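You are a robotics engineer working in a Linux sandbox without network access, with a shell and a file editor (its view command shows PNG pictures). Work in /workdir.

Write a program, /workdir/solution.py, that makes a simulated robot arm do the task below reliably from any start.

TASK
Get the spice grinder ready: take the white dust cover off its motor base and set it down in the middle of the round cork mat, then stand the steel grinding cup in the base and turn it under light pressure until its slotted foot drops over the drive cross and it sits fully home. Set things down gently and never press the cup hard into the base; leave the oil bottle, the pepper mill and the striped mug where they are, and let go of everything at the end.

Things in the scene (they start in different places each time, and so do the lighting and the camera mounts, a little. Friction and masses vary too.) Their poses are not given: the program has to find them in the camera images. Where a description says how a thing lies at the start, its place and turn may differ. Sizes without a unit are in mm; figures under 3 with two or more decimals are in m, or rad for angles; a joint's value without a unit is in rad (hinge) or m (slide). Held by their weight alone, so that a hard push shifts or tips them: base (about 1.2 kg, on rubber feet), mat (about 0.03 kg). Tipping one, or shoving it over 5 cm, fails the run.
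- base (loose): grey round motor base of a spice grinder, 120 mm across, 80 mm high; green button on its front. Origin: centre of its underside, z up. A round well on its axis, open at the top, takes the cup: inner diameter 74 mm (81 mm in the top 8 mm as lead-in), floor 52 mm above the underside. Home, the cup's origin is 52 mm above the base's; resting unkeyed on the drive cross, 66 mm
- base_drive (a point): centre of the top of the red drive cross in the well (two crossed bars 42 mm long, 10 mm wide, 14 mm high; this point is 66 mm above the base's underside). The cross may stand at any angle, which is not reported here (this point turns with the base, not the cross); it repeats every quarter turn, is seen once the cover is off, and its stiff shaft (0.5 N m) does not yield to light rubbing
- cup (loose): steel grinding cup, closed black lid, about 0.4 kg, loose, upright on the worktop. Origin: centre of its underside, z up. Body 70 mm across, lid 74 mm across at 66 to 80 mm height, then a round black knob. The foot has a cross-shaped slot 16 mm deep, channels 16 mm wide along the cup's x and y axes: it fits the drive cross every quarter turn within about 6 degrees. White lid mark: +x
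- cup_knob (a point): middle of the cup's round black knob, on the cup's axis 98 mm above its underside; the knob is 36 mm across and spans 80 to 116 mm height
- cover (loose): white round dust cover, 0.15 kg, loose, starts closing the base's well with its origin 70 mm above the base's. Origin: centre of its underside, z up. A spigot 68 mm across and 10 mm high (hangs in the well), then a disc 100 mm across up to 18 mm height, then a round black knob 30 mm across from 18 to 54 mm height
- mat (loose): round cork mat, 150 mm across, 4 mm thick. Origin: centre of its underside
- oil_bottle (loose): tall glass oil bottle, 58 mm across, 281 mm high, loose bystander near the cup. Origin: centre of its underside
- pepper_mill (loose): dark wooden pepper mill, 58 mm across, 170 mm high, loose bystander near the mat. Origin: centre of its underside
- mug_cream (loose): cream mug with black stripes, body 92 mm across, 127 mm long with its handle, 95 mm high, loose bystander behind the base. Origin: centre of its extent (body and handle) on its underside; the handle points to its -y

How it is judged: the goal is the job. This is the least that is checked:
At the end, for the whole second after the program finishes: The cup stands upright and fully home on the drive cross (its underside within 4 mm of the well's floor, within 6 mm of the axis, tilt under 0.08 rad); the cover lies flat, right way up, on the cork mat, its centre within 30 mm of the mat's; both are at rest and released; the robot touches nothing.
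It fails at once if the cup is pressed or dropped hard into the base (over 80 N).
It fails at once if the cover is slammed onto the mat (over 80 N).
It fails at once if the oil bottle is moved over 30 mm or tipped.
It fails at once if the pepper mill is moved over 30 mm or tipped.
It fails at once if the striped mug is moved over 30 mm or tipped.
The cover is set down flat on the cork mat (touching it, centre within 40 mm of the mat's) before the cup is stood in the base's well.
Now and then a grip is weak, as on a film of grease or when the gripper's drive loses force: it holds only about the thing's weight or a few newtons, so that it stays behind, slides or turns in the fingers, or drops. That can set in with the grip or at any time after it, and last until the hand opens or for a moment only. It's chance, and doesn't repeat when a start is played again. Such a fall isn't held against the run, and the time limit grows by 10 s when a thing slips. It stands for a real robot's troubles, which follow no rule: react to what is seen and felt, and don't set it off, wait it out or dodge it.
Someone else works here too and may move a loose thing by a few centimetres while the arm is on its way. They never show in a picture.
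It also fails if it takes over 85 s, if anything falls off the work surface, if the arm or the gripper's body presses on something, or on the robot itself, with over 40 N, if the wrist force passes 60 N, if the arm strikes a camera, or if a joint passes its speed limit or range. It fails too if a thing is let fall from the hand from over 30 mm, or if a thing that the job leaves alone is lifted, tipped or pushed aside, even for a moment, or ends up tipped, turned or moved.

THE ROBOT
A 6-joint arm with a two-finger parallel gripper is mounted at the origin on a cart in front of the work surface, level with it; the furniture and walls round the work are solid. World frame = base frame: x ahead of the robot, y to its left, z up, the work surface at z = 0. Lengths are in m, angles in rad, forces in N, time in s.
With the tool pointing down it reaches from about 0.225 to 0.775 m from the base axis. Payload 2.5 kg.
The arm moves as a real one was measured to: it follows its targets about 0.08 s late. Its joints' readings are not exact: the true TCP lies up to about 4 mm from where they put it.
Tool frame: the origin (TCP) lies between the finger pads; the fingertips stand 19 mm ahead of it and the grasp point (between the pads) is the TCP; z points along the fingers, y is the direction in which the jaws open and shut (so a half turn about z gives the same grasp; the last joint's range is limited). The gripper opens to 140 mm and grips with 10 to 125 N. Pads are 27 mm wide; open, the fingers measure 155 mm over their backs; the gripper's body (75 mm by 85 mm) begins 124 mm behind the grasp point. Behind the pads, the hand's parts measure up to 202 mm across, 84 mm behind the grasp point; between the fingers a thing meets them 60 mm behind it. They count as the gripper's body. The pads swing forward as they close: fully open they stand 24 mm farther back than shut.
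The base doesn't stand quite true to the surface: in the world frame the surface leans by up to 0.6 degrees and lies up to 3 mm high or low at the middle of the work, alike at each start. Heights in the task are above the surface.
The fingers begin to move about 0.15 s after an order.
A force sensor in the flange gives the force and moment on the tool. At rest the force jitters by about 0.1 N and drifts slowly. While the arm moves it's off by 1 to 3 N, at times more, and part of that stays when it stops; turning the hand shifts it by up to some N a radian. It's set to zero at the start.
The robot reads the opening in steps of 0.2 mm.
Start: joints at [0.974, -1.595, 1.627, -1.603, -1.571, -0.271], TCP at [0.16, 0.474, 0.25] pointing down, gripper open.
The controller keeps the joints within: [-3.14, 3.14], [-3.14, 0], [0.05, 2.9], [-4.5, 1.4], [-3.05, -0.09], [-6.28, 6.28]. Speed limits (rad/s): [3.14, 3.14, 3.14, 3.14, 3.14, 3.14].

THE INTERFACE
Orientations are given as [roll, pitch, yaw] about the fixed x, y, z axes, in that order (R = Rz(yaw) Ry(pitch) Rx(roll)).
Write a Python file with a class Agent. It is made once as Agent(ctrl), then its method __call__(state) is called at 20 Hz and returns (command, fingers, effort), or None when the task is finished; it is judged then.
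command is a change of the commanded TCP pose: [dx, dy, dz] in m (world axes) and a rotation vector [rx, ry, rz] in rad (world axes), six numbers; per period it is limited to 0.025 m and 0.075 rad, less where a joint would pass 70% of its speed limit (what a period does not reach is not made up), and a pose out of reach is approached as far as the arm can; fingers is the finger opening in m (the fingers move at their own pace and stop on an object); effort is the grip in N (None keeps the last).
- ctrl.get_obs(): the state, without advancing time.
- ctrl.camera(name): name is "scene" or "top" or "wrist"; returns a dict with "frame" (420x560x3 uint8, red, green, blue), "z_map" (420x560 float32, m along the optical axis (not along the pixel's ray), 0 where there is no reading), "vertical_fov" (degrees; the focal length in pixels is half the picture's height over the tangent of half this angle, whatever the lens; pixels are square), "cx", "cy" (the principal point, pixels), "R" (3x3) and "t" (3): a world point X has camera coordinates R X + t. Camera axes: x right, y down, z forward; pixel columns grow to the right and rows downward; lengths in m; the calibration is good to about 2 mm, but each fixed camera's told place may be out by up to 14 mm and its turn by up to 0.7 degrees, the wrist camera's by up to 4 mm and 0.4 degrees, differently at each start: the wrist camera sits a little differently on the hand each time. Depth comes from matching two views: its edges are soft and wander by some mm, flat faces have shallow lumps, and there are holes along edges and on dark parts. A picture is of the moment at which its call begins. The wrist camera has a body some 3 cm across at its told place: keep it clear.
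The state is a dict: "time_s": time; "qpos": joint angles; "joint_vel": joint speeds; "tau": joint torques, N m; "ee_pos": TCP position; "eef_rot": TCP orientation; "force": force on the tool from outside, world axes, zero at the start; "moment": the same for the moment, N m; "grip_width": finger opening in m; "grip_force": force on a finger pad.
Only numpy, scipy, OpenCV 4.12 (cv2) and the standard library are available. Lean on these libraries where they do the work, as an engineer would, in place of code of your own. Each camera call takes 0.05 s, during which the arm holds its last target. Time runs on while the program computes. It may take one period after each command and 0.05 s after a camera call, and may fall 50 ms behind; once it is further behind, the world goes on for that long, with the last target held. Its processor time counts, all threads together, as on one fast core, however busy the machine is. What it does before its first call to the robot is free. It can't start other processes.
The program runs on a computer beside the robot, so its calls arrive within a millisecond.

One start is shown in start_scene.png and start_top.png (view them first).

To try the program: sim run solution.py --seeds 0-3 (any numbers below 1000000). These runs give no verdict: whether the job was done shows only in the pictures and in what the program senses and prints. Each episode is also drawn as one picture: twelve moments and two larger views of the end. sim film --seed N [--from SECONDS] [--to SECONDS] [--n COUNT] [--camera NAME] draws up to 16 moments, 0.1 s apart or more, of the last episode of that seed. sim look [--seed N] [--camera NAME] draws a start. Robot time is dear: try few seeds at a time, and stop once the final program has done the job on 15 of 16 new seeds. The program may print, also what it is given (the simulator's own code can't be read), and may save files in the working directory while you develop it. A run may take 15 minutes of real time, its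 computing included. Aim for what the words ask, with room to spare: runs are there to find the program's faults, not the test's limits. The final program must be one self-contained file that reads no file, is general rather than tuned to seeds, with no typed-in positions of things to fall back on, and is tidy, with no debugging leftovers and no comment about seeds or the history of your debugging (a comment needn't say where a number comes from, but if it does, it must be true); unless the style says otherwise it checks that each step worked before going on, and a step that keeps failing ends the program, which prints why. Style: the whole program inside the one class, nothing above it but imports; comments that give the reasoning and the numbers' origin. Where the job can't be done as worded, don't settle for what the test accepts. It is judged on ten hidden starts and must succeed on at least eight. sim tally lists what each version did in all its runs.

```bash
cd /workdir; ls -la; sim --help; nproc; python3 -c "import sys;print(sys.version)"
```

View /workdir/start_scene.png

View /workdir/start_top.png

```text
total 624
drwxr-xr-x  3 agent agent   4096 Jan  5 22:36 .
drwxr-xr-x 23 root  root    4096 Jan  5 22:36 ..
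drwxr-xr-x  2 agent agent   4096 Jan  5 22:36 pics
-rw-r--r--  1 agent agent 371126 Jan  1  1970 start_scene.png
-rw-r--r--  1 agent agent 250315 Jan  1  1970 start_top.png
usage: sim [-h] {run,look,film,tally} ...

positional arguments:
  {run,look,film,tally}

options:
  -h, --help            show this help message and exit
4
3.13.15 (main, Aug  5 2026, 12:25:43) [GCC 15.3.0]
```

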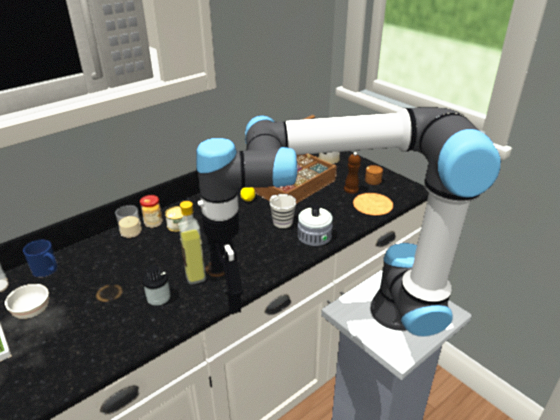

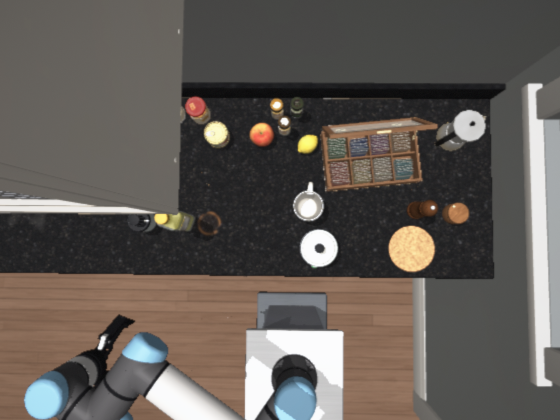

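```bash
cd /workdir; for c in run look film tally; do sim $c --help; done; ls pics; python3 -c "import numpy,scipy,cv2;print(numpy.__version__,scipy.__version__,cv2.__version__)"; python3 -c "import matplotlib"
```

```text
usage: sim run [-h] [--seeds SEEDS] [--film] program

positional arguments:
  program

options:
  -h, --help     show this help message and exit
  --seeds SEEDS
  --film
usage: sim look [-h] [--seed SEED] [--camera CAMERA]

options:
  -h, --help       show this help message and exit
  --seed SEED
  --camera CAMERA
usage: sim film [-h] [--seed SEED] [--from START] [--to STOP] [--n N]
                [--camera CAMERA]

options:
  -h, --help       show this help message and exit
  --seed SEED
  --from START
  --to STOP
  --n N
  --camera CAMERA
usage: sim tally [-h] [program]

positional arguments:
  program

options:
  -h, --help  show this help message and exit
2.3.5 1.16.1 4.12.0
Traceback (most recent call last):
  File "<string>", line 1, in <module>
    import matplotlib
ModuleNotFoundError: No module named 'matplotlib'
```

```bash
cd /workdir; mkdir -p data; cat > cap.py <<'E'
import numpy as np, pickle, time, os
class Agent:
    def __init__(s, ctrl):
        s.c=ctrl
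    def __call__(s, st):
        d={n:s.c.camera(n) for n in ('scene','top','wrist')}
        d['st']=st
        k=int(time.time()*1000)%100000000
        pickle.dump(d,open(f'data/start_{k}.pkl','wb'))
        print(k, st)
        for n in ('scene','top','wrist'):
            c=d[n]; R=np.array(c['R']); print(n,c['vertical_fov'],c['cx'],c['cy'],-R.T@c['t'],R.round(3), list(c))
        return None
E
sim run cap.py --seeds 0-3; ls data pics
```

```text
seed 0: ran (1.45 s)
  peaks (forces smoothed over 0.04 s; joint_speed as a share of its limit): {'wrist_N': 0.02, 'joint_speed': 0.0}
  printed:
    88721148 {'time_s': 0.0, 'qpos': array([ 0.973692, -1.5945  ,  1.6272  , -1.6035  , -1.5708  , -0.271308]), 'joint_vel': array([ 1.01936657e-03, -6.47824971e-04, -2.06670015e-03, -8.75682103e-04,
           -1.92005263e-03,  1.61833854e-05]), 'tau': array([-1.54296811e-01, -2.22477267e+01, -2.37235951e+01, -2.71413139e+00,
           -3.36460974e-03,  2.12083754e-02]), 'ee_pos': array([0.16003372, 0.47370625, 0.25019886]), 'eef_rot': array([ 3.14158813e+00, -2.55445470e-06,  1.24500000e+00]), 'force': array([0., 0., 0.]), 'moment': array([-4.76335004e-05, -6.70218568e-04,  4.05422182e-04]), 'grip_force': 0.0, 'grip_width': 0.14007}
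    scene 46.1800378798294 273.846209123188 213.16234314541157 [-0.57369188  0.91312551  1.02610378] [[-0.645 -0.764 -0.017]
     [-0.421  0.373 -0.827]
     [ 0.638 -0.526 -0.562]] ['frame', 'z_map', 'vertical_fov', 'cx', 'cy', 'R', 't']
    top 53.00699381425546 278.8243690819956 207.69578216749443 [0.4881227  0.06547535 1.40017336] [[-0.003 -1.     0.006]
     [-0.999  0.003 -0.049]
     [ 0.049 -0.006 -0.999]] ['frame', 'z_map', 'vertical_fov', 'cx', 'cy', 'R', 't']
    wrist 52.41920311594584 277.7938929053736 208.63536843025494 [0.20023503 0.54411119 0.45498336] [[ 0.947 -0.32   0.001]
     [-0.311 -0.92   0.241]
     [-0.076 -0.228 -0.971]] ['frame', 'z_map', 'vertical_fov', 'cx', 'cy', 'R', 't']
seed 1: ran (1.45 s)
  peaks (forces smoothed over 0.04 s; joint_speed as a share of its limit): {'wrist_N': 0.02, 'joint_speed': 0.0}
  printed:
    88720969 {'time_s': 0.0, 'qpos': array([ 0.973704, -1.5945  ,  1.6272  , -1.6035  , -1.5708  , -0.271296]), 'joint_vel': array([-4.93527058e-04,  4.18659527e-04, -1.74402602e-03, -5.62053436e-05,
            2.28985811e-03,  1.92510772e-03]), 'tau': array([ -0.14279696, -22.3172662 , -23.69734849,  -2.70625595,
             0.05523607,   0.04937986]), 'ee_pos': array([0.16002804, 0.47370817, 0.25019886]), 'eef_rot': array([ 3.14158813e+00, -2.55450898e-06,  1.24500000e+00]), 'force': array([0., 0., 0.]), 'moment': array([0.00776821, 0.00517851, 0.00292715]), 'grip_force': 0.0, 'grip_width': 0.14007}
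    scene 46.1800378798294 273.846209123188 213.16234314541157 [-0.55409498  0.93382338  1.02088008] [[-0.615 -0.788 -0.   ]
     [-0.439  0.343 -0.831]
     [ 0.655 -0.511 -0.557]] ['frame', 'z_map', 'vertical_fov', 'cx', 'cy', 'R', 't']
    top 53.00699381425546 278.8243690819956 207.69578216749443 [0.47793057 0.0577545  1.38944325] [[-0.019 -1.     0.005]
     [-1.     0.019 -0.025]
     [ 0.025 -0.006 -1.   ]] ['frame', 'z_map', 'vertical_fov', 'cx', 'cy', 'R', 't']
    wrist 52.41920311594584 277.7938929053736 208.63536843025494 [0.20023476 0.54411133 0.4549816 ] [[ 0.947 -0.32   0.001]
     [-0.311 -0.92   0.241]
     [-0.076 -0.228 -0.971]] ['frame', 'z_map', 'vertical_fov', 'cx', 'cy', 'R', 't']
seed 2: ran (1.45 s)
  peaks (forces smoothed over 0.04 s; joint_speed as a share of its limit): {'wrist_N': 0.02, 'joint_speed': 0.0}
  printed:
    88722481 {'time_s': 0.0, 'qpos': array([ 0.973704, -1.5945  ,  1.6272  , -1.6035  , -1.5708  , -0.271296]), 'joint_vel': array([-0.00076635, -0.00094727,  0.00151542,  0.0008242 ,  0.00122978,
           -0.00159249]), 'tau': array([-1.54106304e-01, -2.23640114e+01, -2.37256676e+01, -2.71518857e+00,
            1.44729215e-03, -3.82035028e-02]), 'ee_pos': array([0.16002804, 0.47370817, 0.25019886]), 'eef_rot': array([ 3.14158813e+00, -2.55450898e-06,  1.24500000e+00]), 'force': array([0., 0., 0.]), 'moment': array([-0.00011925,  0.00112855,  0.00085103]), 'grip_force': 0.0, 'grip_width': 0.14007}
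    scene 46.1800378798294 273.846209123188 213.16234314541157 [-0.5809158   0.91927449  1.02678532] [[-0.62  -0.784  0.004]
     [-0.443  0.346 -0.827]
     [ 0.647 -0.515 -0.562]] ['frame', 'z_map', 'vertical_fov', 'cx', 'cy', 'R', 't']
    top 53.00699381425546 278.8243690819956 207.69578216749443 [0.47147595 0.04658007 1.42734786] [[-0.031 -1.    -0.002]
     [-0.998  0.031 -0.05 ]
     [ 0.05   0.    -0.999]] ['frame', 'z_map', 'vertical_fov', 'cx', 'cy', 'R', 't']
    wrist 52.41920311594584 277.7938929053736 208.63536843025494 [0.20023835 0.54411184 0.45498131] [[ 0.947 -0.32   0.001]
     [-0.311 -0.92   0.241]
     [-0.076 -0.228 -0.971]] ['frame', 'z_map', 'vertical_fov', 'cx', 'cy', 'R', 't']
seed 3: ran (1.45 s)
  peaks (forces smoothed over 0.04 s; joint_speed as a share of its limit): {'wrist_N': 0.02, 'joint_speed': 0.0}
  printed:
    88721105 {'time_s': 0.0, 'qpos': array([ 0.973704, -1.5945  ,  1.6272  , -1.6035  , -1.570788, -0.271296]), 'joint_vel': array([-0.00112664,  0.0011261 ,  0.00036361,  0.0012597 , -0.00052805,
           -0.00107873]), 'tau': array([-1.98491047e-01, -2.24425481e+01, -2.37376146e+01, -2.65569359e+00,
            2.64718055e-02, -7.60872749e-03]), 'ee_pos': array([0.16002481, 0.47371037, 0.25019886]), 'eef_rot': array([-3.14158562e+00, -5.77027209e-06,  1.24500000e+00]), 'force': array([0., 0., 0.]), 'moment': array([-0.00611548,  0.00095785,  0.00466199]), 'grip_force': 0.0, 'grip_width': 0.14007}
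    scene 46.1800378798294 273.846209123188 213.16234314541157 [-0.56872695  0.93277954  1.03148201] [[-0.604 -0.796  0.029]
     [-0.455  0.315 -0.833]
     [ 0.654 -0.516 -0.553]] ['frame', 'z_map', 'vertical_fov', 'cx', 'cy', 'R', 't']
    top 53.00699381425546 278.8243690819956 207.69578216749443 [0.48574848 0.04662028 1.42047853] [[-0.012 -1.     0.006]
     [-0.999  0.012 -0.033]
     [ 0.033 -0.007 -0.999]] ['frame', 'z_map', 'vertical_fov', 'cx', 'cy', 'R', 't']
    wrist 52.41920311594584 277.7938929053736 208.63536843025494 [0.20023628 0.54411149 0.45498206] [[ 0.947 -0.32   0.001]
     [-0.311 -0.92   0.241]
     [-0.076 -0.228 -0.971]] ['frame', 'z_map', 'vertical_fov', 'cx', 'cy', 'R', 't']
4 run
data:
start_88720969.pkl
start_88721105.pkl
start_88721148.pkl
start_88722481.pkl

pics:
```

```bash
cd /workdir; mv data/start_88721148.pkl data/s0.pkl; mv data/start_88720969.pkl data/s1.pkl; mv data/start_88722481.pkl data/s2.pkl; mv data/start_88721105.pkl data/s3.pkl
cat > util.py <<'E'
import numpy as np, cv2, pickle
def cloud(c):
    z=c['z_map'].astype(float); f=210/np.tan(np.radians(c['vertical_fov'])/2)
    v,u=np.mgrid[:420,:560]
    P=np.stack([(u-c['cx'])/f*z,(v-c['cy'])/f*z,z],-1)
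    return (P-c['t'])@np.array(c['R']), z>0
def hviz(c,lo=-0.02,hi=0.2):
    P,ok=cloud(c); h=np.clip((P[...,2]-lo)/(hi-lo),0,1)
    im=cv2.applyColorMap((h*255).astype(np.uint8),cv2.COLORMAP_TURBO); im[~ok]=0
    return im
E
python3 -c "
from util import *
for n in ('top','scene','wrist'):
  rows=[]
  for s in range(4):
    d=pickle.load(open(f'data/s{s}.pkl','rb'))
    rows.append(np.hstack([d[n]['frame'][...,::-1],hviz(d[n])]))
  cv2.imwrite(f'pics/{n}.png',np.vstack(rows))
"
```

View /workdir/pics/top.png

View /workdir/pics/scene.png

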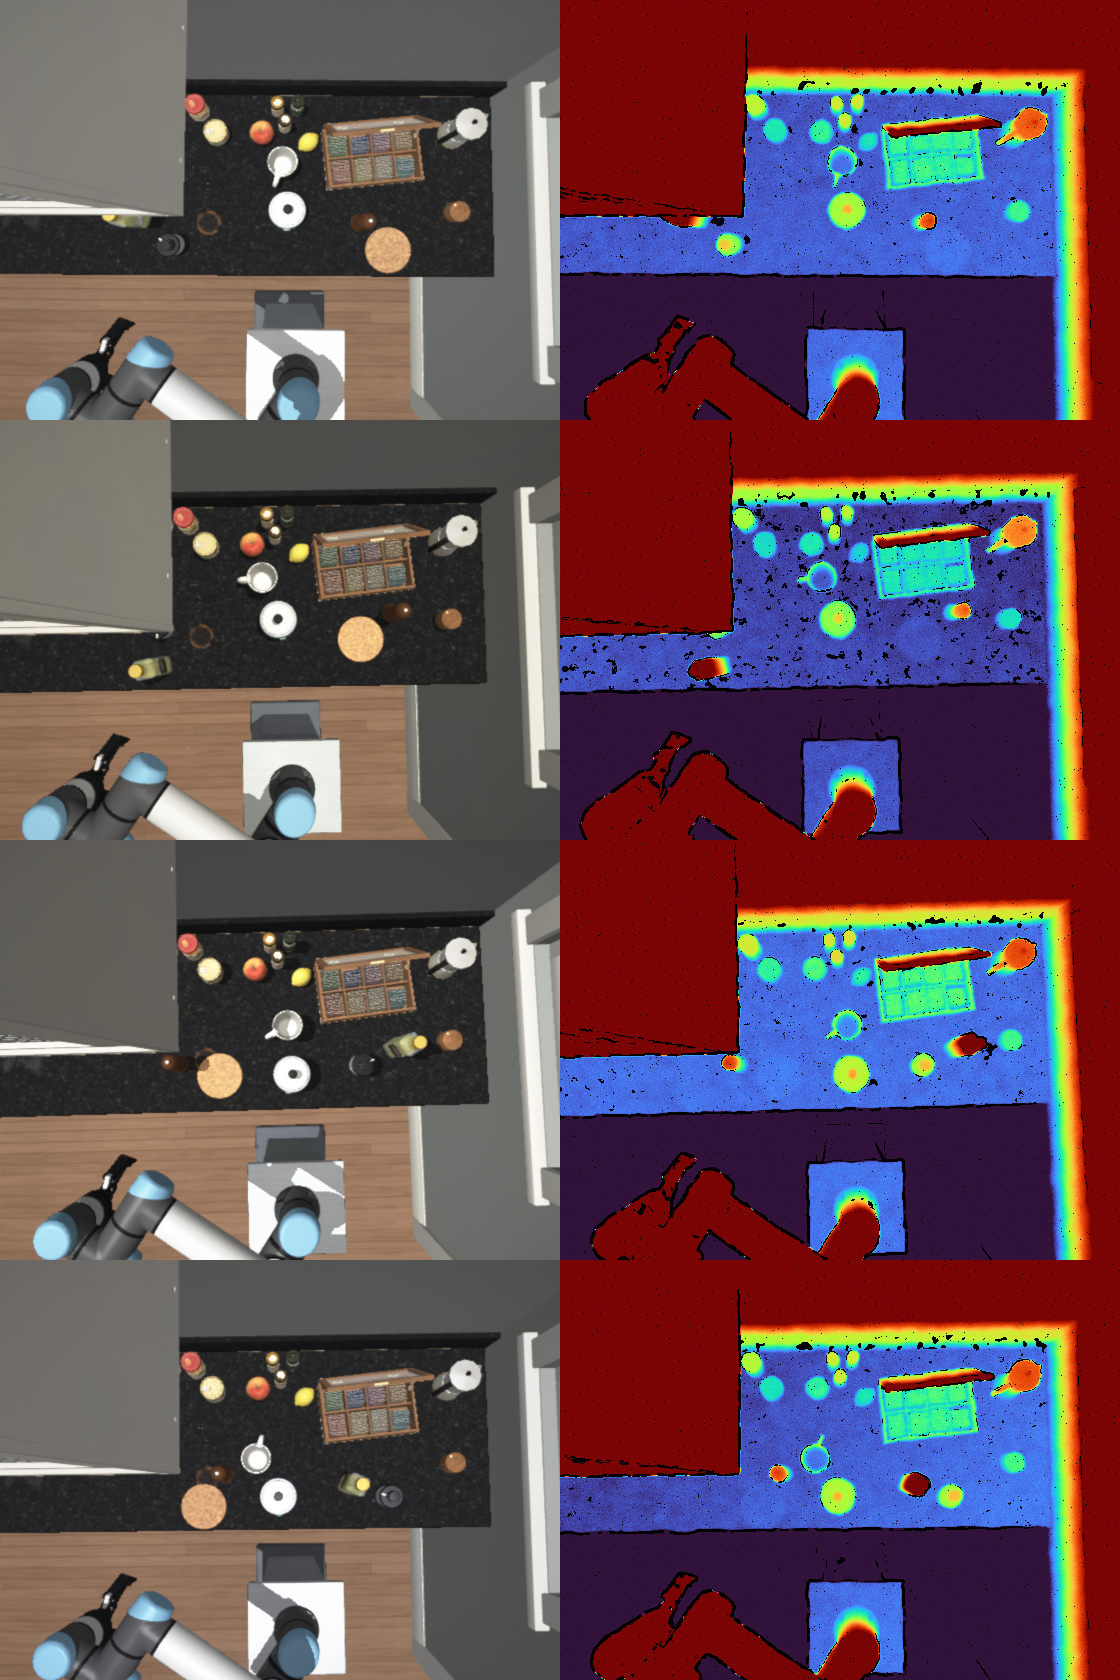

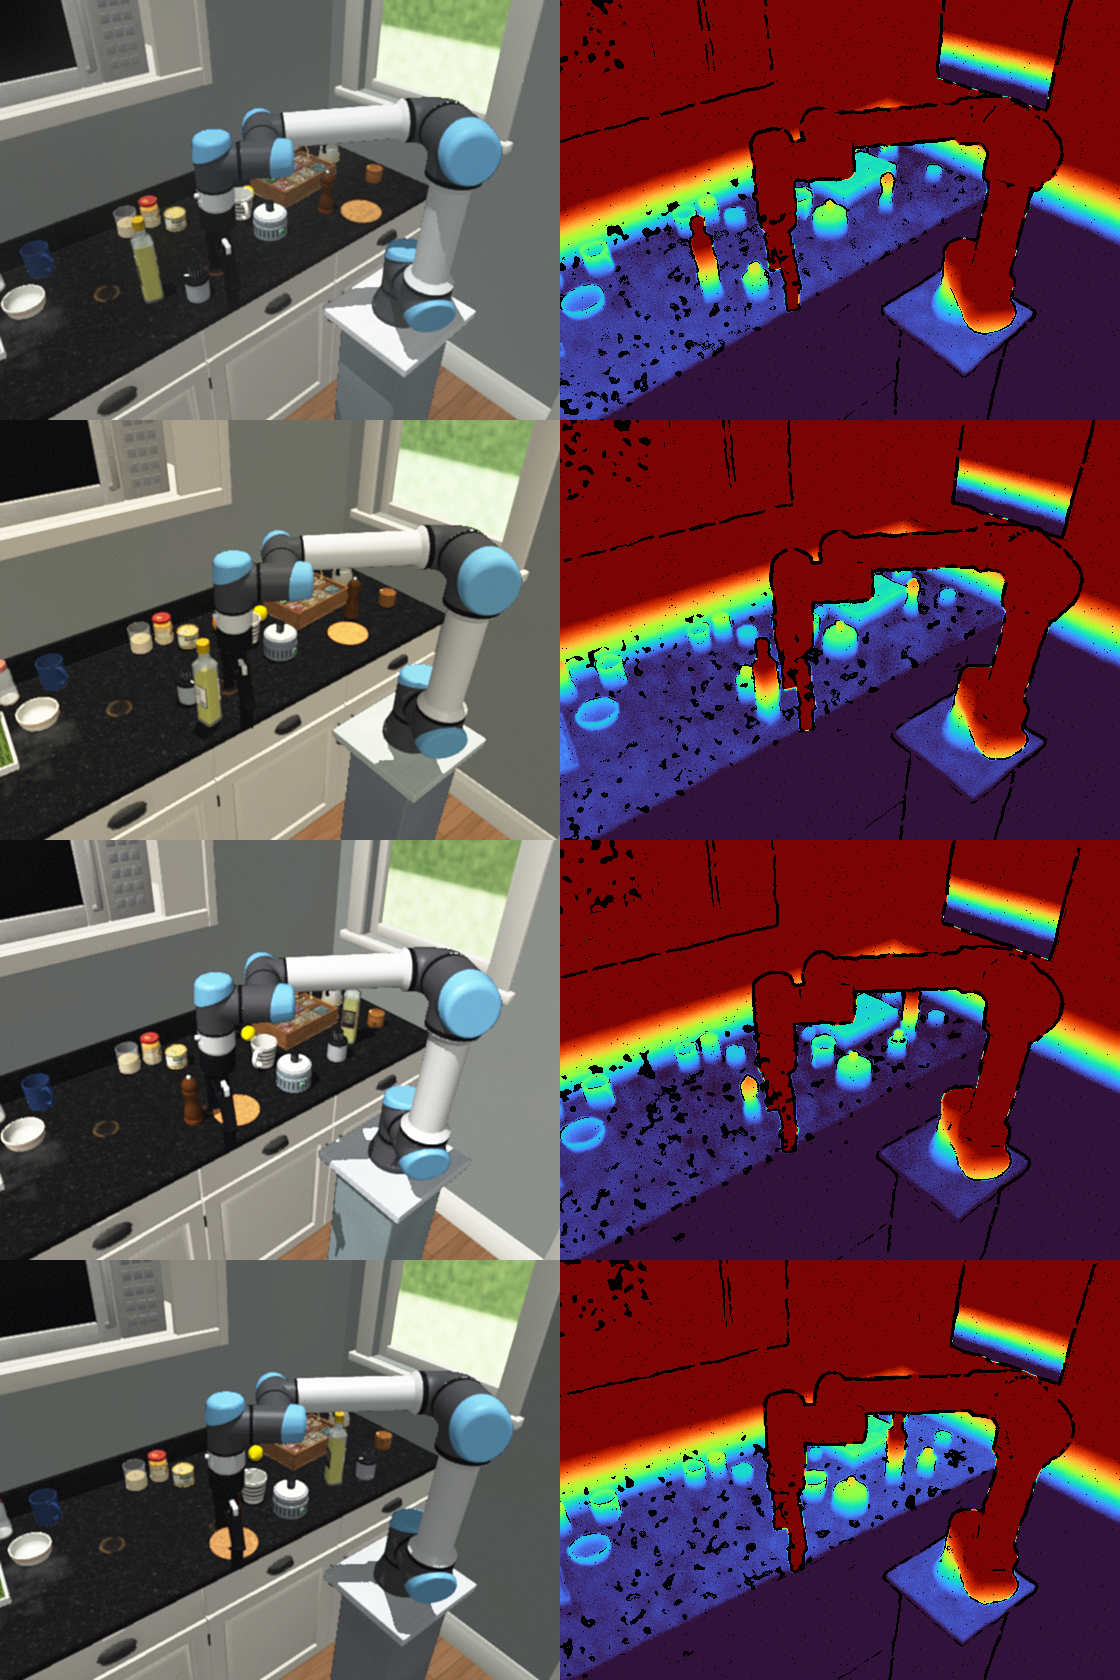

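```bash
cd /workdir; cat > hm.py <<'E'
from util import *
rows=[]
for s in range(4):
    d=pickle.load(open(f'data/s{s}.pkl','rb'))
    ims=[]
    for n in ('top','scene'):
        P,ok=cloud(d[n]); p=P[ok]
        q=p[(p[:,2]>0.33)&(p[:,0]>0.35)&(p[:,0]<0.85)&(p[:,1]>0.1)&(p[:,1]<0.9)]
        if s==0:
          for z in np.arange(0.33,1.3,0.05):
            r=q[(q[:,2]>z)&(q[:,2]<z+.05)]
            if len(r)>10: print(n,round(z,2),len(r),np.percentile(r[:,0],[1,50]).round(3),np.percentile(r[:,1],[1,50]).round(3))
        p=p[(p[:,2]<0.33)&(p[:,2]>-0.03)]
        H=np.full((300,520),-0.05)
        i=((1.05-p[:,0])/0.003).astype(int); j=((0.78-p[:,1])/0.003).astype(int)
        m=(i>=0)&(i<300)&(j>=0)&(j<520)
        np.maximum.at(H,(i[m],j[m]),p[m,2])
        im=cv2.applyColorMap((np.clip((H+.05)/.35,0,1)*255).astype(np.uint8),cv2.COLORMAP_TURBO)
        for x in np.arange(.2,1.05,.1): cv2.putText(im,f'{x:.1f}-',(0,int((1.05-x)/.003)+4),0,.35,(255,255,255))
        for y in np.arange(-.6,.7,.2): cv2.putText(im,f'|{y:.1f}',(int((.78-y)/.003),295),0,.35,(255,255,255))
        ims.append(im)
    rows.append(np.hstack(ims))
cv2.imwrite('pics/hm.png',np.vstack(rows))
from scipy.spatial.transform import Rotation as Ro
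st=d['st'];c=d['wrist'];R=Ro.from_euler('xyz',st['eef_rot']).as_matrix()
print(R.T@(-c['R'].T@c['t']-st['ee_pos']), R.T@c['R'].T)
E
python3 hm.py
```

View /workdir/pics/hm.png

View /workdir/pics/wrist.png

```text
top 0.33 15 [0.52  0.523] [0.293 0.427]
top 0.43 17 [0.518 0.519] [0.275 0.412]
top 0.53 53 [0.517 0.585] [0.25  0.254]
top 0.58 568 [0.515 0.669] [0.241 0.243]
top 0.63 2649 [0.515 0.535] [0.241 0.31 ]
top 0.68 1693 [0.515 0.664] [0.241 0.244]
top 0.73 1997 [0.515 0.671] [0.241 0.244]
top 0.78 2267 [0.516 0.656] [0.241 0.243]
top 0.83 2812 [0.517 0.643] [0.242 0.244]
top 0.88 3292 [0.517 0.635] [0.242 0.244]
top 0.93 3942 [0.518 0.621] [0.243 0.244]
top 0.98 4867 [0.517 0.609] [0.243 0.245]
top 1.03 6322 [0.518 0.595] [0.243 0.245]
top 1.08 8049 [0.518 0.584] [0.244 0.245]
top 1.13 104 [0.586 0.622] [0.244 0.245]
scene 0.43 27 [0.398 0.772] [0.153 0.362]
scene 0.48 26 [0.357 0.645] [0.101 0.315]
scene 0.53 66 [0.364 0.55 ] [0.131 0.534]
scene 0.58 3662 [0.488 0.495] [0.243 0.526]
scene 0.63 5375 [0.492 0.517] [0.242 0.521]
scene 0.68 4743 [0.483 0.517] [0.242 0.509]
scene 0.73 4670 [0.481 0.518] [0.242 0.497]
scene 0.78 3648 [0.483 0.521] [0.255 0.543]
scene 0.83 210 [0.482 0.528] [0.533 0.644]
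[ 0.07956915  0.01556193 -0.20478285] [[ 1.14888105e-04 -9.70587421e-01 -2.40748925e-01]
 [ 9.99999780e-01 -4.58229465e-05  6.61947942e-04]
 [-6.53510171e-04 -2.40748948e-01  9.70587202e-01]]
```

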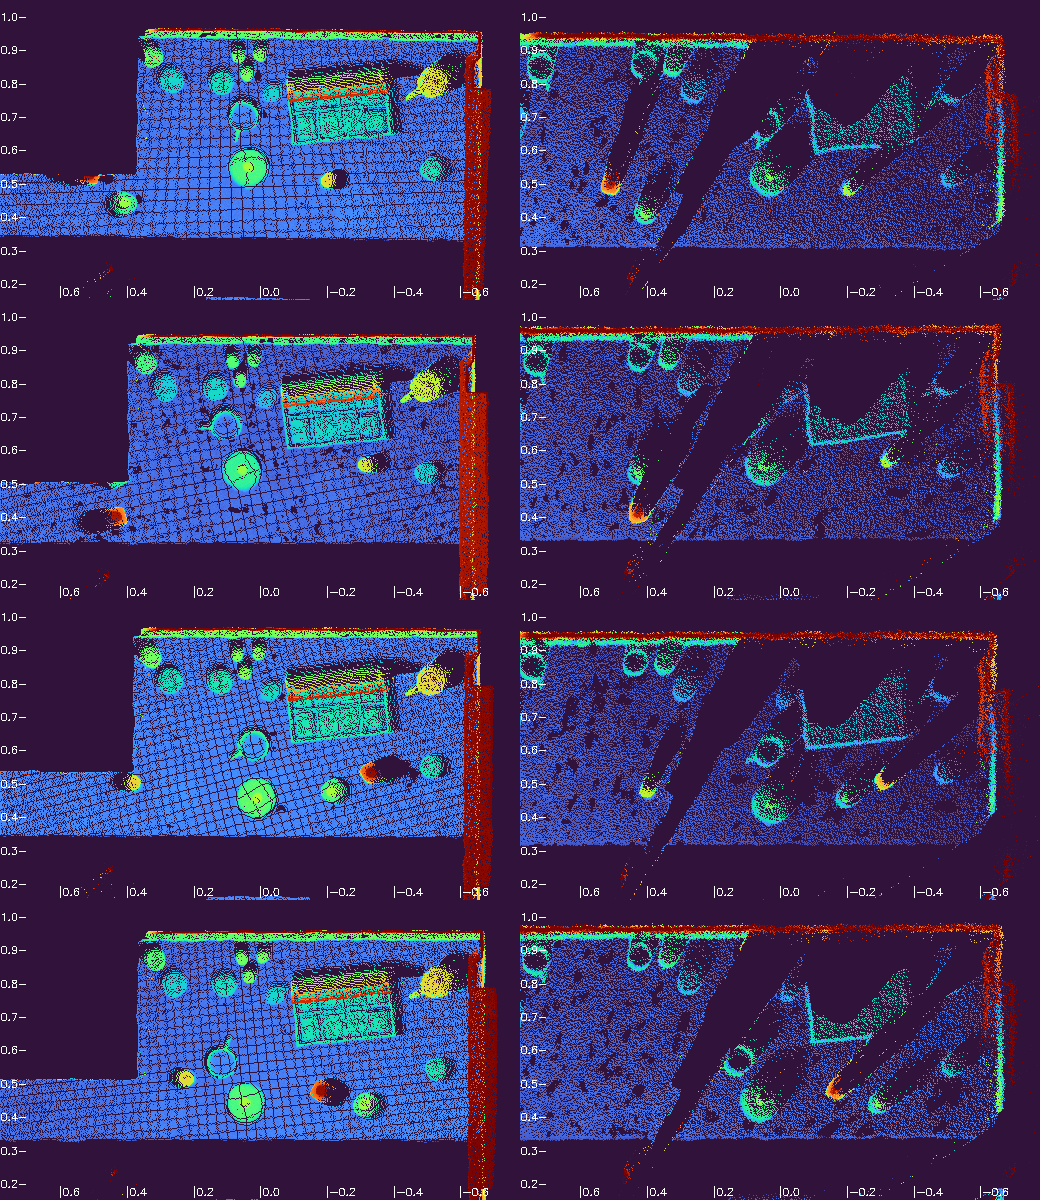

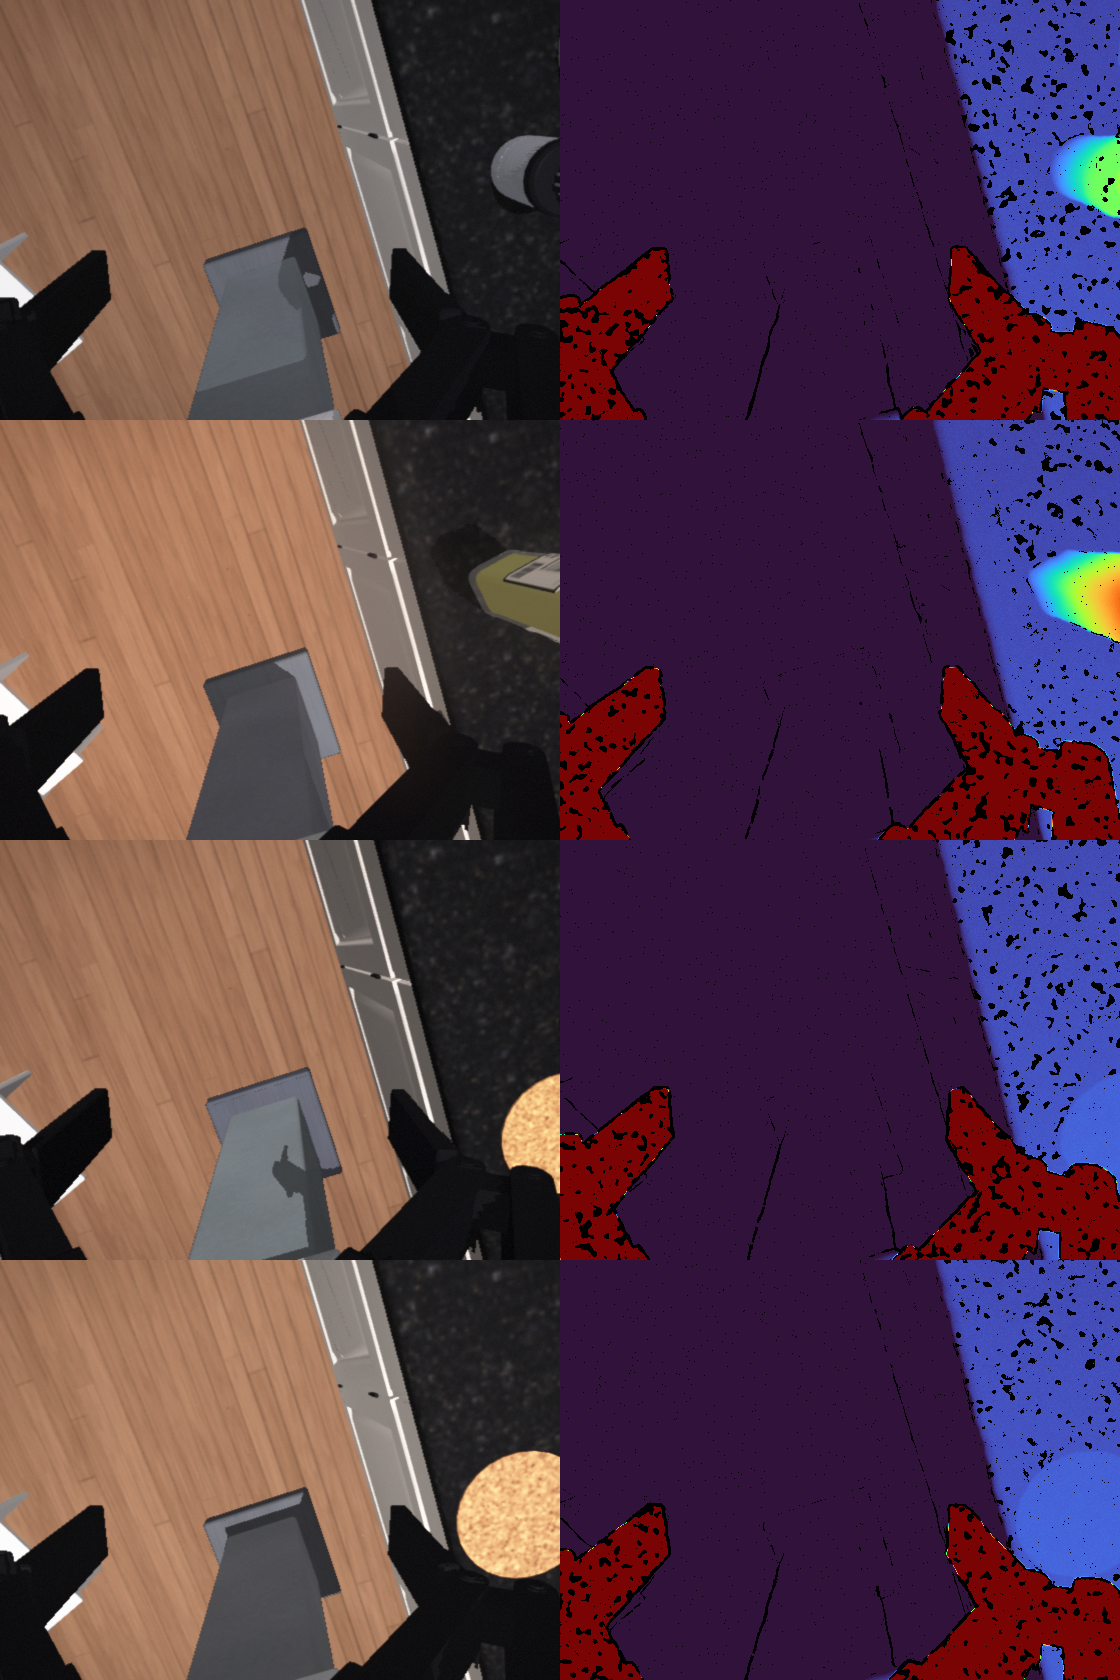

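```bash
cd /workdir; cat > explore.py <<'E'
import numpy as np, pickle
from scipy.spatial.transform import Rotation as Ro
def cloud(c):
    z=c['z_map'].astype(float); f=210/np.tan(np.radians(c['vertical_fov'])/2)
    v,u=np.mgrid[:420,:560]
    P=np.stack([(u-c['cx'])/f*z,(v-c['cy'])/f*z,z],-1)
    return ((P-c['t'])@np.array(c['R']))[z>0]
class Agent:
    def __init__(s, ctrl):
        s.c=ctrl; s.g=s.run(); s.w=0.14; s.e=40; s.log=[]; s.shots={}
    def __call__(s, st):
        s.st=st
        r=next(s.g,None)
        s.log.append((st,s.p.copy()))
        if r is None: pickle.dump((s.log,s.shots),open('data/ex.pkl','wb'))
        return r
    def step(s,p):
        d=p-s.p; s.p=p.copy()
        yield [d[0],d[1],d[2],0,0,d[3]],s.w,s.e
    def wait(s,t):
        for _ in range(int(t*20)): yield from s.step(s.p)
    def go(s,*p,v=.25):
        p=np.array(p,float); a=s.p.copy(); T=max(np.linalg.norm((p-a)[:3])/v,abs(p[3]-a[3])/.9,.4); n=int(T*20)+1
        for i in range(1,n+1):
            u=i/n; yield from s.step(a+(p-a)*(3*u*u-2*u**3))
        yield from s.wait(.3)
    def shot(s,n):
        s.shots[n]=dict(st=s.st,**{k:s.c.camera(k) for k in('wrist','top','scene')}); print(n,s.st['time_s'],(s.st['ee_pos']-s.p[:3]).round(4),s.st['force'].round(2),s.st['grip_width'],s.st['grip_force'])
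        return cloud(s.shots[n]['wrist'])
    def knob(s,P,xy,z):
        q=P[(np.linalg.norm(P[:,:2]-xy,axis=1)<.05)&(abs(P[:,2]-z)<.012)]
        q=q[q[:,2]>np.percentile(q[:,2],80)-.003]; print(q.mean(0)); return q.mean(0)
    def down(s,zmin,v=.01):
        f0=s.st['force'][2]
        while s.p[2]>zmin and s.st['force'][2]-f0<3: yield from s.step(s.p-[0,0,v/20,0])
        yield from s.wait(.5)
    def run(s):
        s.p=np.r_[s.st['ee_pos'],1.245]
        yield from s.go(.36,.2,.25,1.245); s.shot('mat0')
        yield from s.go(.445,.0,.19,1.57); k1=s.knob(s.shot('cov1'),[.445,.01],.124)
        yield from s.go(.445,.0,.19,0); s.knob(s.shot('cov2'),[.445,.01],.124)
        s.w=.07
        yield from s.go(.445,.0,.19,-1.57); k2=s.knob(s.shot('cov3'),[.445,.01],.124)
        b=(k1+k2)/2; bias=k2-b
        yield from s.go(b[0],b[1],.19,-1.57)
        yield from s.go(b[0],b[1],b[2]-.012,-1.57,v=.1); s.shot('cov4')
        s.w=0; yield from s.wait(1.2); s.shot('cov5')
        yield from s.go(b[0],b[1],.16,-1.57,v=.08); s.shot('cov6')
        yield from s.go(.44,.17,.16,1.57); s.shot('mat1')
        yield from s.go(.44,.245,.08,1.57); s.shot('mat2')
        yield from s.down(.03,.02); s.shot('mat3')
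        s.w=.07; yield from s.wait(.8)
        yield from s.go(.44,.245,.18,1.57); s.shot('mat4')
        yield from s.go(b[0],b[1]-.03,.17,1.57); s.shot('well1')
        yield from s.go(.465,-.2,.19,2.2); k=s.knob(s.shot('cup1'),[.465,-.22],.116)
        k-=Ro.from_euler('z',2.2+1.57).apply(bias)
        yield from s.go(k[0],k[1],.16,2.2); s.shot('cup2')
        yield from s.go(k[0],k[1],k[2]-.012,2.2,v=.1); s.shot('cup3')
        s.w=0; yield from s.wait(1.2); s.shot('cup4')
        yield from s.go(k[0],k[1],.2,2.2,v=.1); s.shot('cup5')
        yield from s.go(b[0],b[1]-.075,.2,1.57); s.shot('well2')
        yield from s.go(b[0],b[1],.2,1.57); s.shot('well3')
        yield from s.down(.15); s.shot('well4')
        for i in range(100):
            f=s.st['force'][2]+4
            yield from s.step(s.p+[0,0,np.clip((f-5)*2e-5,-.0005,.0005),.017])
        s.shot('well5')
E
sim run explore.py --seeds 2; ls pics
```

```text
seed 2: stopped at 39.65 s: the program stopped with an error, or used up its computing time (39.65 s)
  peaks (forces smoothed over 0.04 s; joint_speed as a share of its limit): {'wrist_N': 15.07, 'joint_speed': 0.58}
  printed:
    Traceback (most recent call last):
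      File "/workdir/explore.py", line 15, in __call__
        if r is None: pickle.dump((s.log,s.shots),open('data/ex.pkl','wb'))
                      ~~~~~~~~~~~^^^^^^^^^^^^^^^^^^^^^^^^^^^^^^^^^^^^^^^^^^
    OSError: [Errno 27] File too large
    mat0 1.7 [ 0. -0. -0.] [ 0.09 -0.48  0.01] 0.14007 0.0
    cov1 3.1 [ 0. -0. -0.] [-0.08  0.63 -0.79] 0.14007 0.0
    [4.44400744e-01 1.56721838e-05 1.22400824e-01]
    cov2 5.3 [ 0. -0. -0.] [-2.04 -0.95 -0.23] 0.14007 0.0
    [0.44072929 0.00126809 0.12236586]
    cov3 7.5 [ 0.  0. -0.] [-4.63  1.26  0.31] 0.06992 0.0
    [0.4407467  0.00520611 0.12246661]
    cov4 9.5 [-0.  0. -0.] [-3.59  0.87 -0.12] 0.06992 0.0
    cov5 10.85 [ 0.0001 -0.      0.0001] [-3.29  0.6   1.55] 0.02921 14.958287179470062
    cov6 11.95 [-0.0001  0.     -0.0001] [-3.3   0.54 -1.68] 0.0276 43.982944171875715
    mat1 15.9 [-0.0001 -0.     -0.0002] [ 0.07  0.49 -2.01] 0.0276 44.123035334050655
    mat2 16.8 [-0.0002 -0.     -0.0002] [-0.16  0.14 -1.82] 0.0276 44.125506430864334
    mat3 19.1 [0.0003 0.0003 0.0007] [-4.04  1.58 14.25] 0.0276 45.57168938219547
    mat4 20.9 [0. 0. 0.] [ 0.03 -0.12 -0.12] 0.06992 0.0
    well1 22.45 [ 0. -0. -0.] [0.33 0.99 0.26] 0.06992 0.0
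    cup1 23.65 [-0. -0. -0.] [-0.06  1.54  0.38] 0.06992 0.0
    [ 0.46768843 -0.22602288  0.1150504 ]
    cup2 24.55 [-0. -0. -0.] [0.16 1.38 0.16] 0.06992 0.0
    cup3 25.6 [-0. -0. -0.] [-0.39  1.18  0.45] 0.06992 0.0
    cup4 26.95 [ 0.0001 -0.0001  0.0003] [-0.62  1.97  4.25] 0.03404 39.20535642653704
    cup5 28.4 [-0.0001  0.0001 -0.0003] [ 0.12  1.91 -3.59] 0.03404 39.34998717159033
    well2 29.6 [-0.0002  0.0001 -0.0002] [-0.42 -0.02 -2.73] 0.03404 39.34916786849499
    well3 30.5 [-0.0002  0.0001 -0.0003] [ 0.12 -0.03 -3.17] 0.03404 39.33274291455746
    well4 34.35 [0.     0.     0.0004] [-3.39  1.54 10.09] 0.03404 40.55830132216215
    well5 39.5 [ 0. -0.  0.] [-2.02  2.23  0.31] 0.03404 39.78428469970822
seed 2 drawn, picture: /workdir/pics/film_5_2.png
1 run
film_5_2.png
hm.png
scene.png
top.png
wrist.png
```

View /workdir/pics/film_5_2.png

```bash
cd /workdir; ls -la data; df -h . | tail -1; cat > rec.py <<'E'
import pickle
u=pickle._Unpickler(open('data/ex.pkl','rb'))
try: u.load()
except Exception as e: print(repr(e))
ms=u.metastack
print([[type(x).__name__ for x in m][:8] for m in ms])
log=ms[0][0]; it=ms[1]
shots={it[i]:it[i+1] for i in range(0,len(it)-1,2) if it[i+1]}
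print(len(log),list(shots))
pickle.dump((log,shots),open('data/ex2.pkl','wb'))
E
python3 rec.py
```

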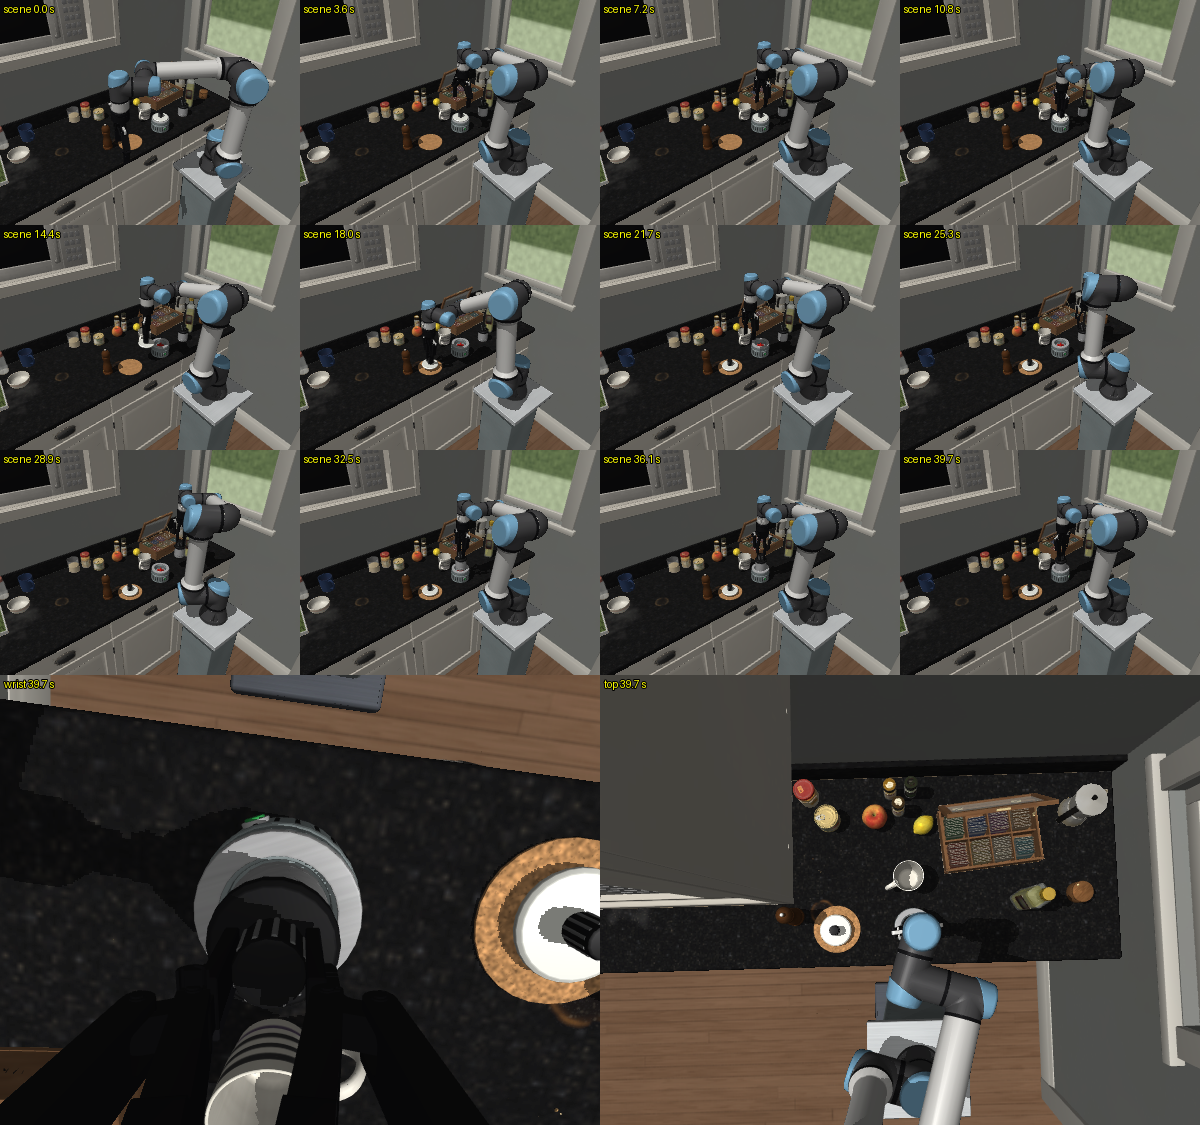

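```text
total 84856
drwxr-xr-x 2 agent agent     4096 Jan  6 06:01 .
drwxr-xr-x 4 agent agent     4096 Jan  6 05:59 ..
-rw-r--r-- 1 agent agent 67108864 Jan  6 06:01 ex.pkl
-rw-r--r-- 1 agent agent  4940922 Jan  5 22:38 s0.pkl
-rw-r--r-- 1 agent agent  4940922 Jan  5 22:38 s1.pkl
-rw-r--r-- 1 agent agent  4940922 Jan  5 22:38 s2.pkl
-rw-r--r-- 1 agent agent  4940922 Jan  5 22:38 s3.pkl
/dev/vda        252G  1.7G   80G   3% /
EOFError()
[['list', 'dict'], ['str', 'dict', 'str', 'dict', 'str', 'dict', 'str', 'dict'], ['str', 'dict', 'str', 'dict', 'str', 'dict'], ['str', 'ndarray', 'str', 'ndarray']]
731 ['mat0', 'cov1', 'cov2', 'cov3', 'cov4', 'cov5', 'cov6', 'mat1', 'mat2', 'mat3', 'mat4', 'well1', 'cup1']
```

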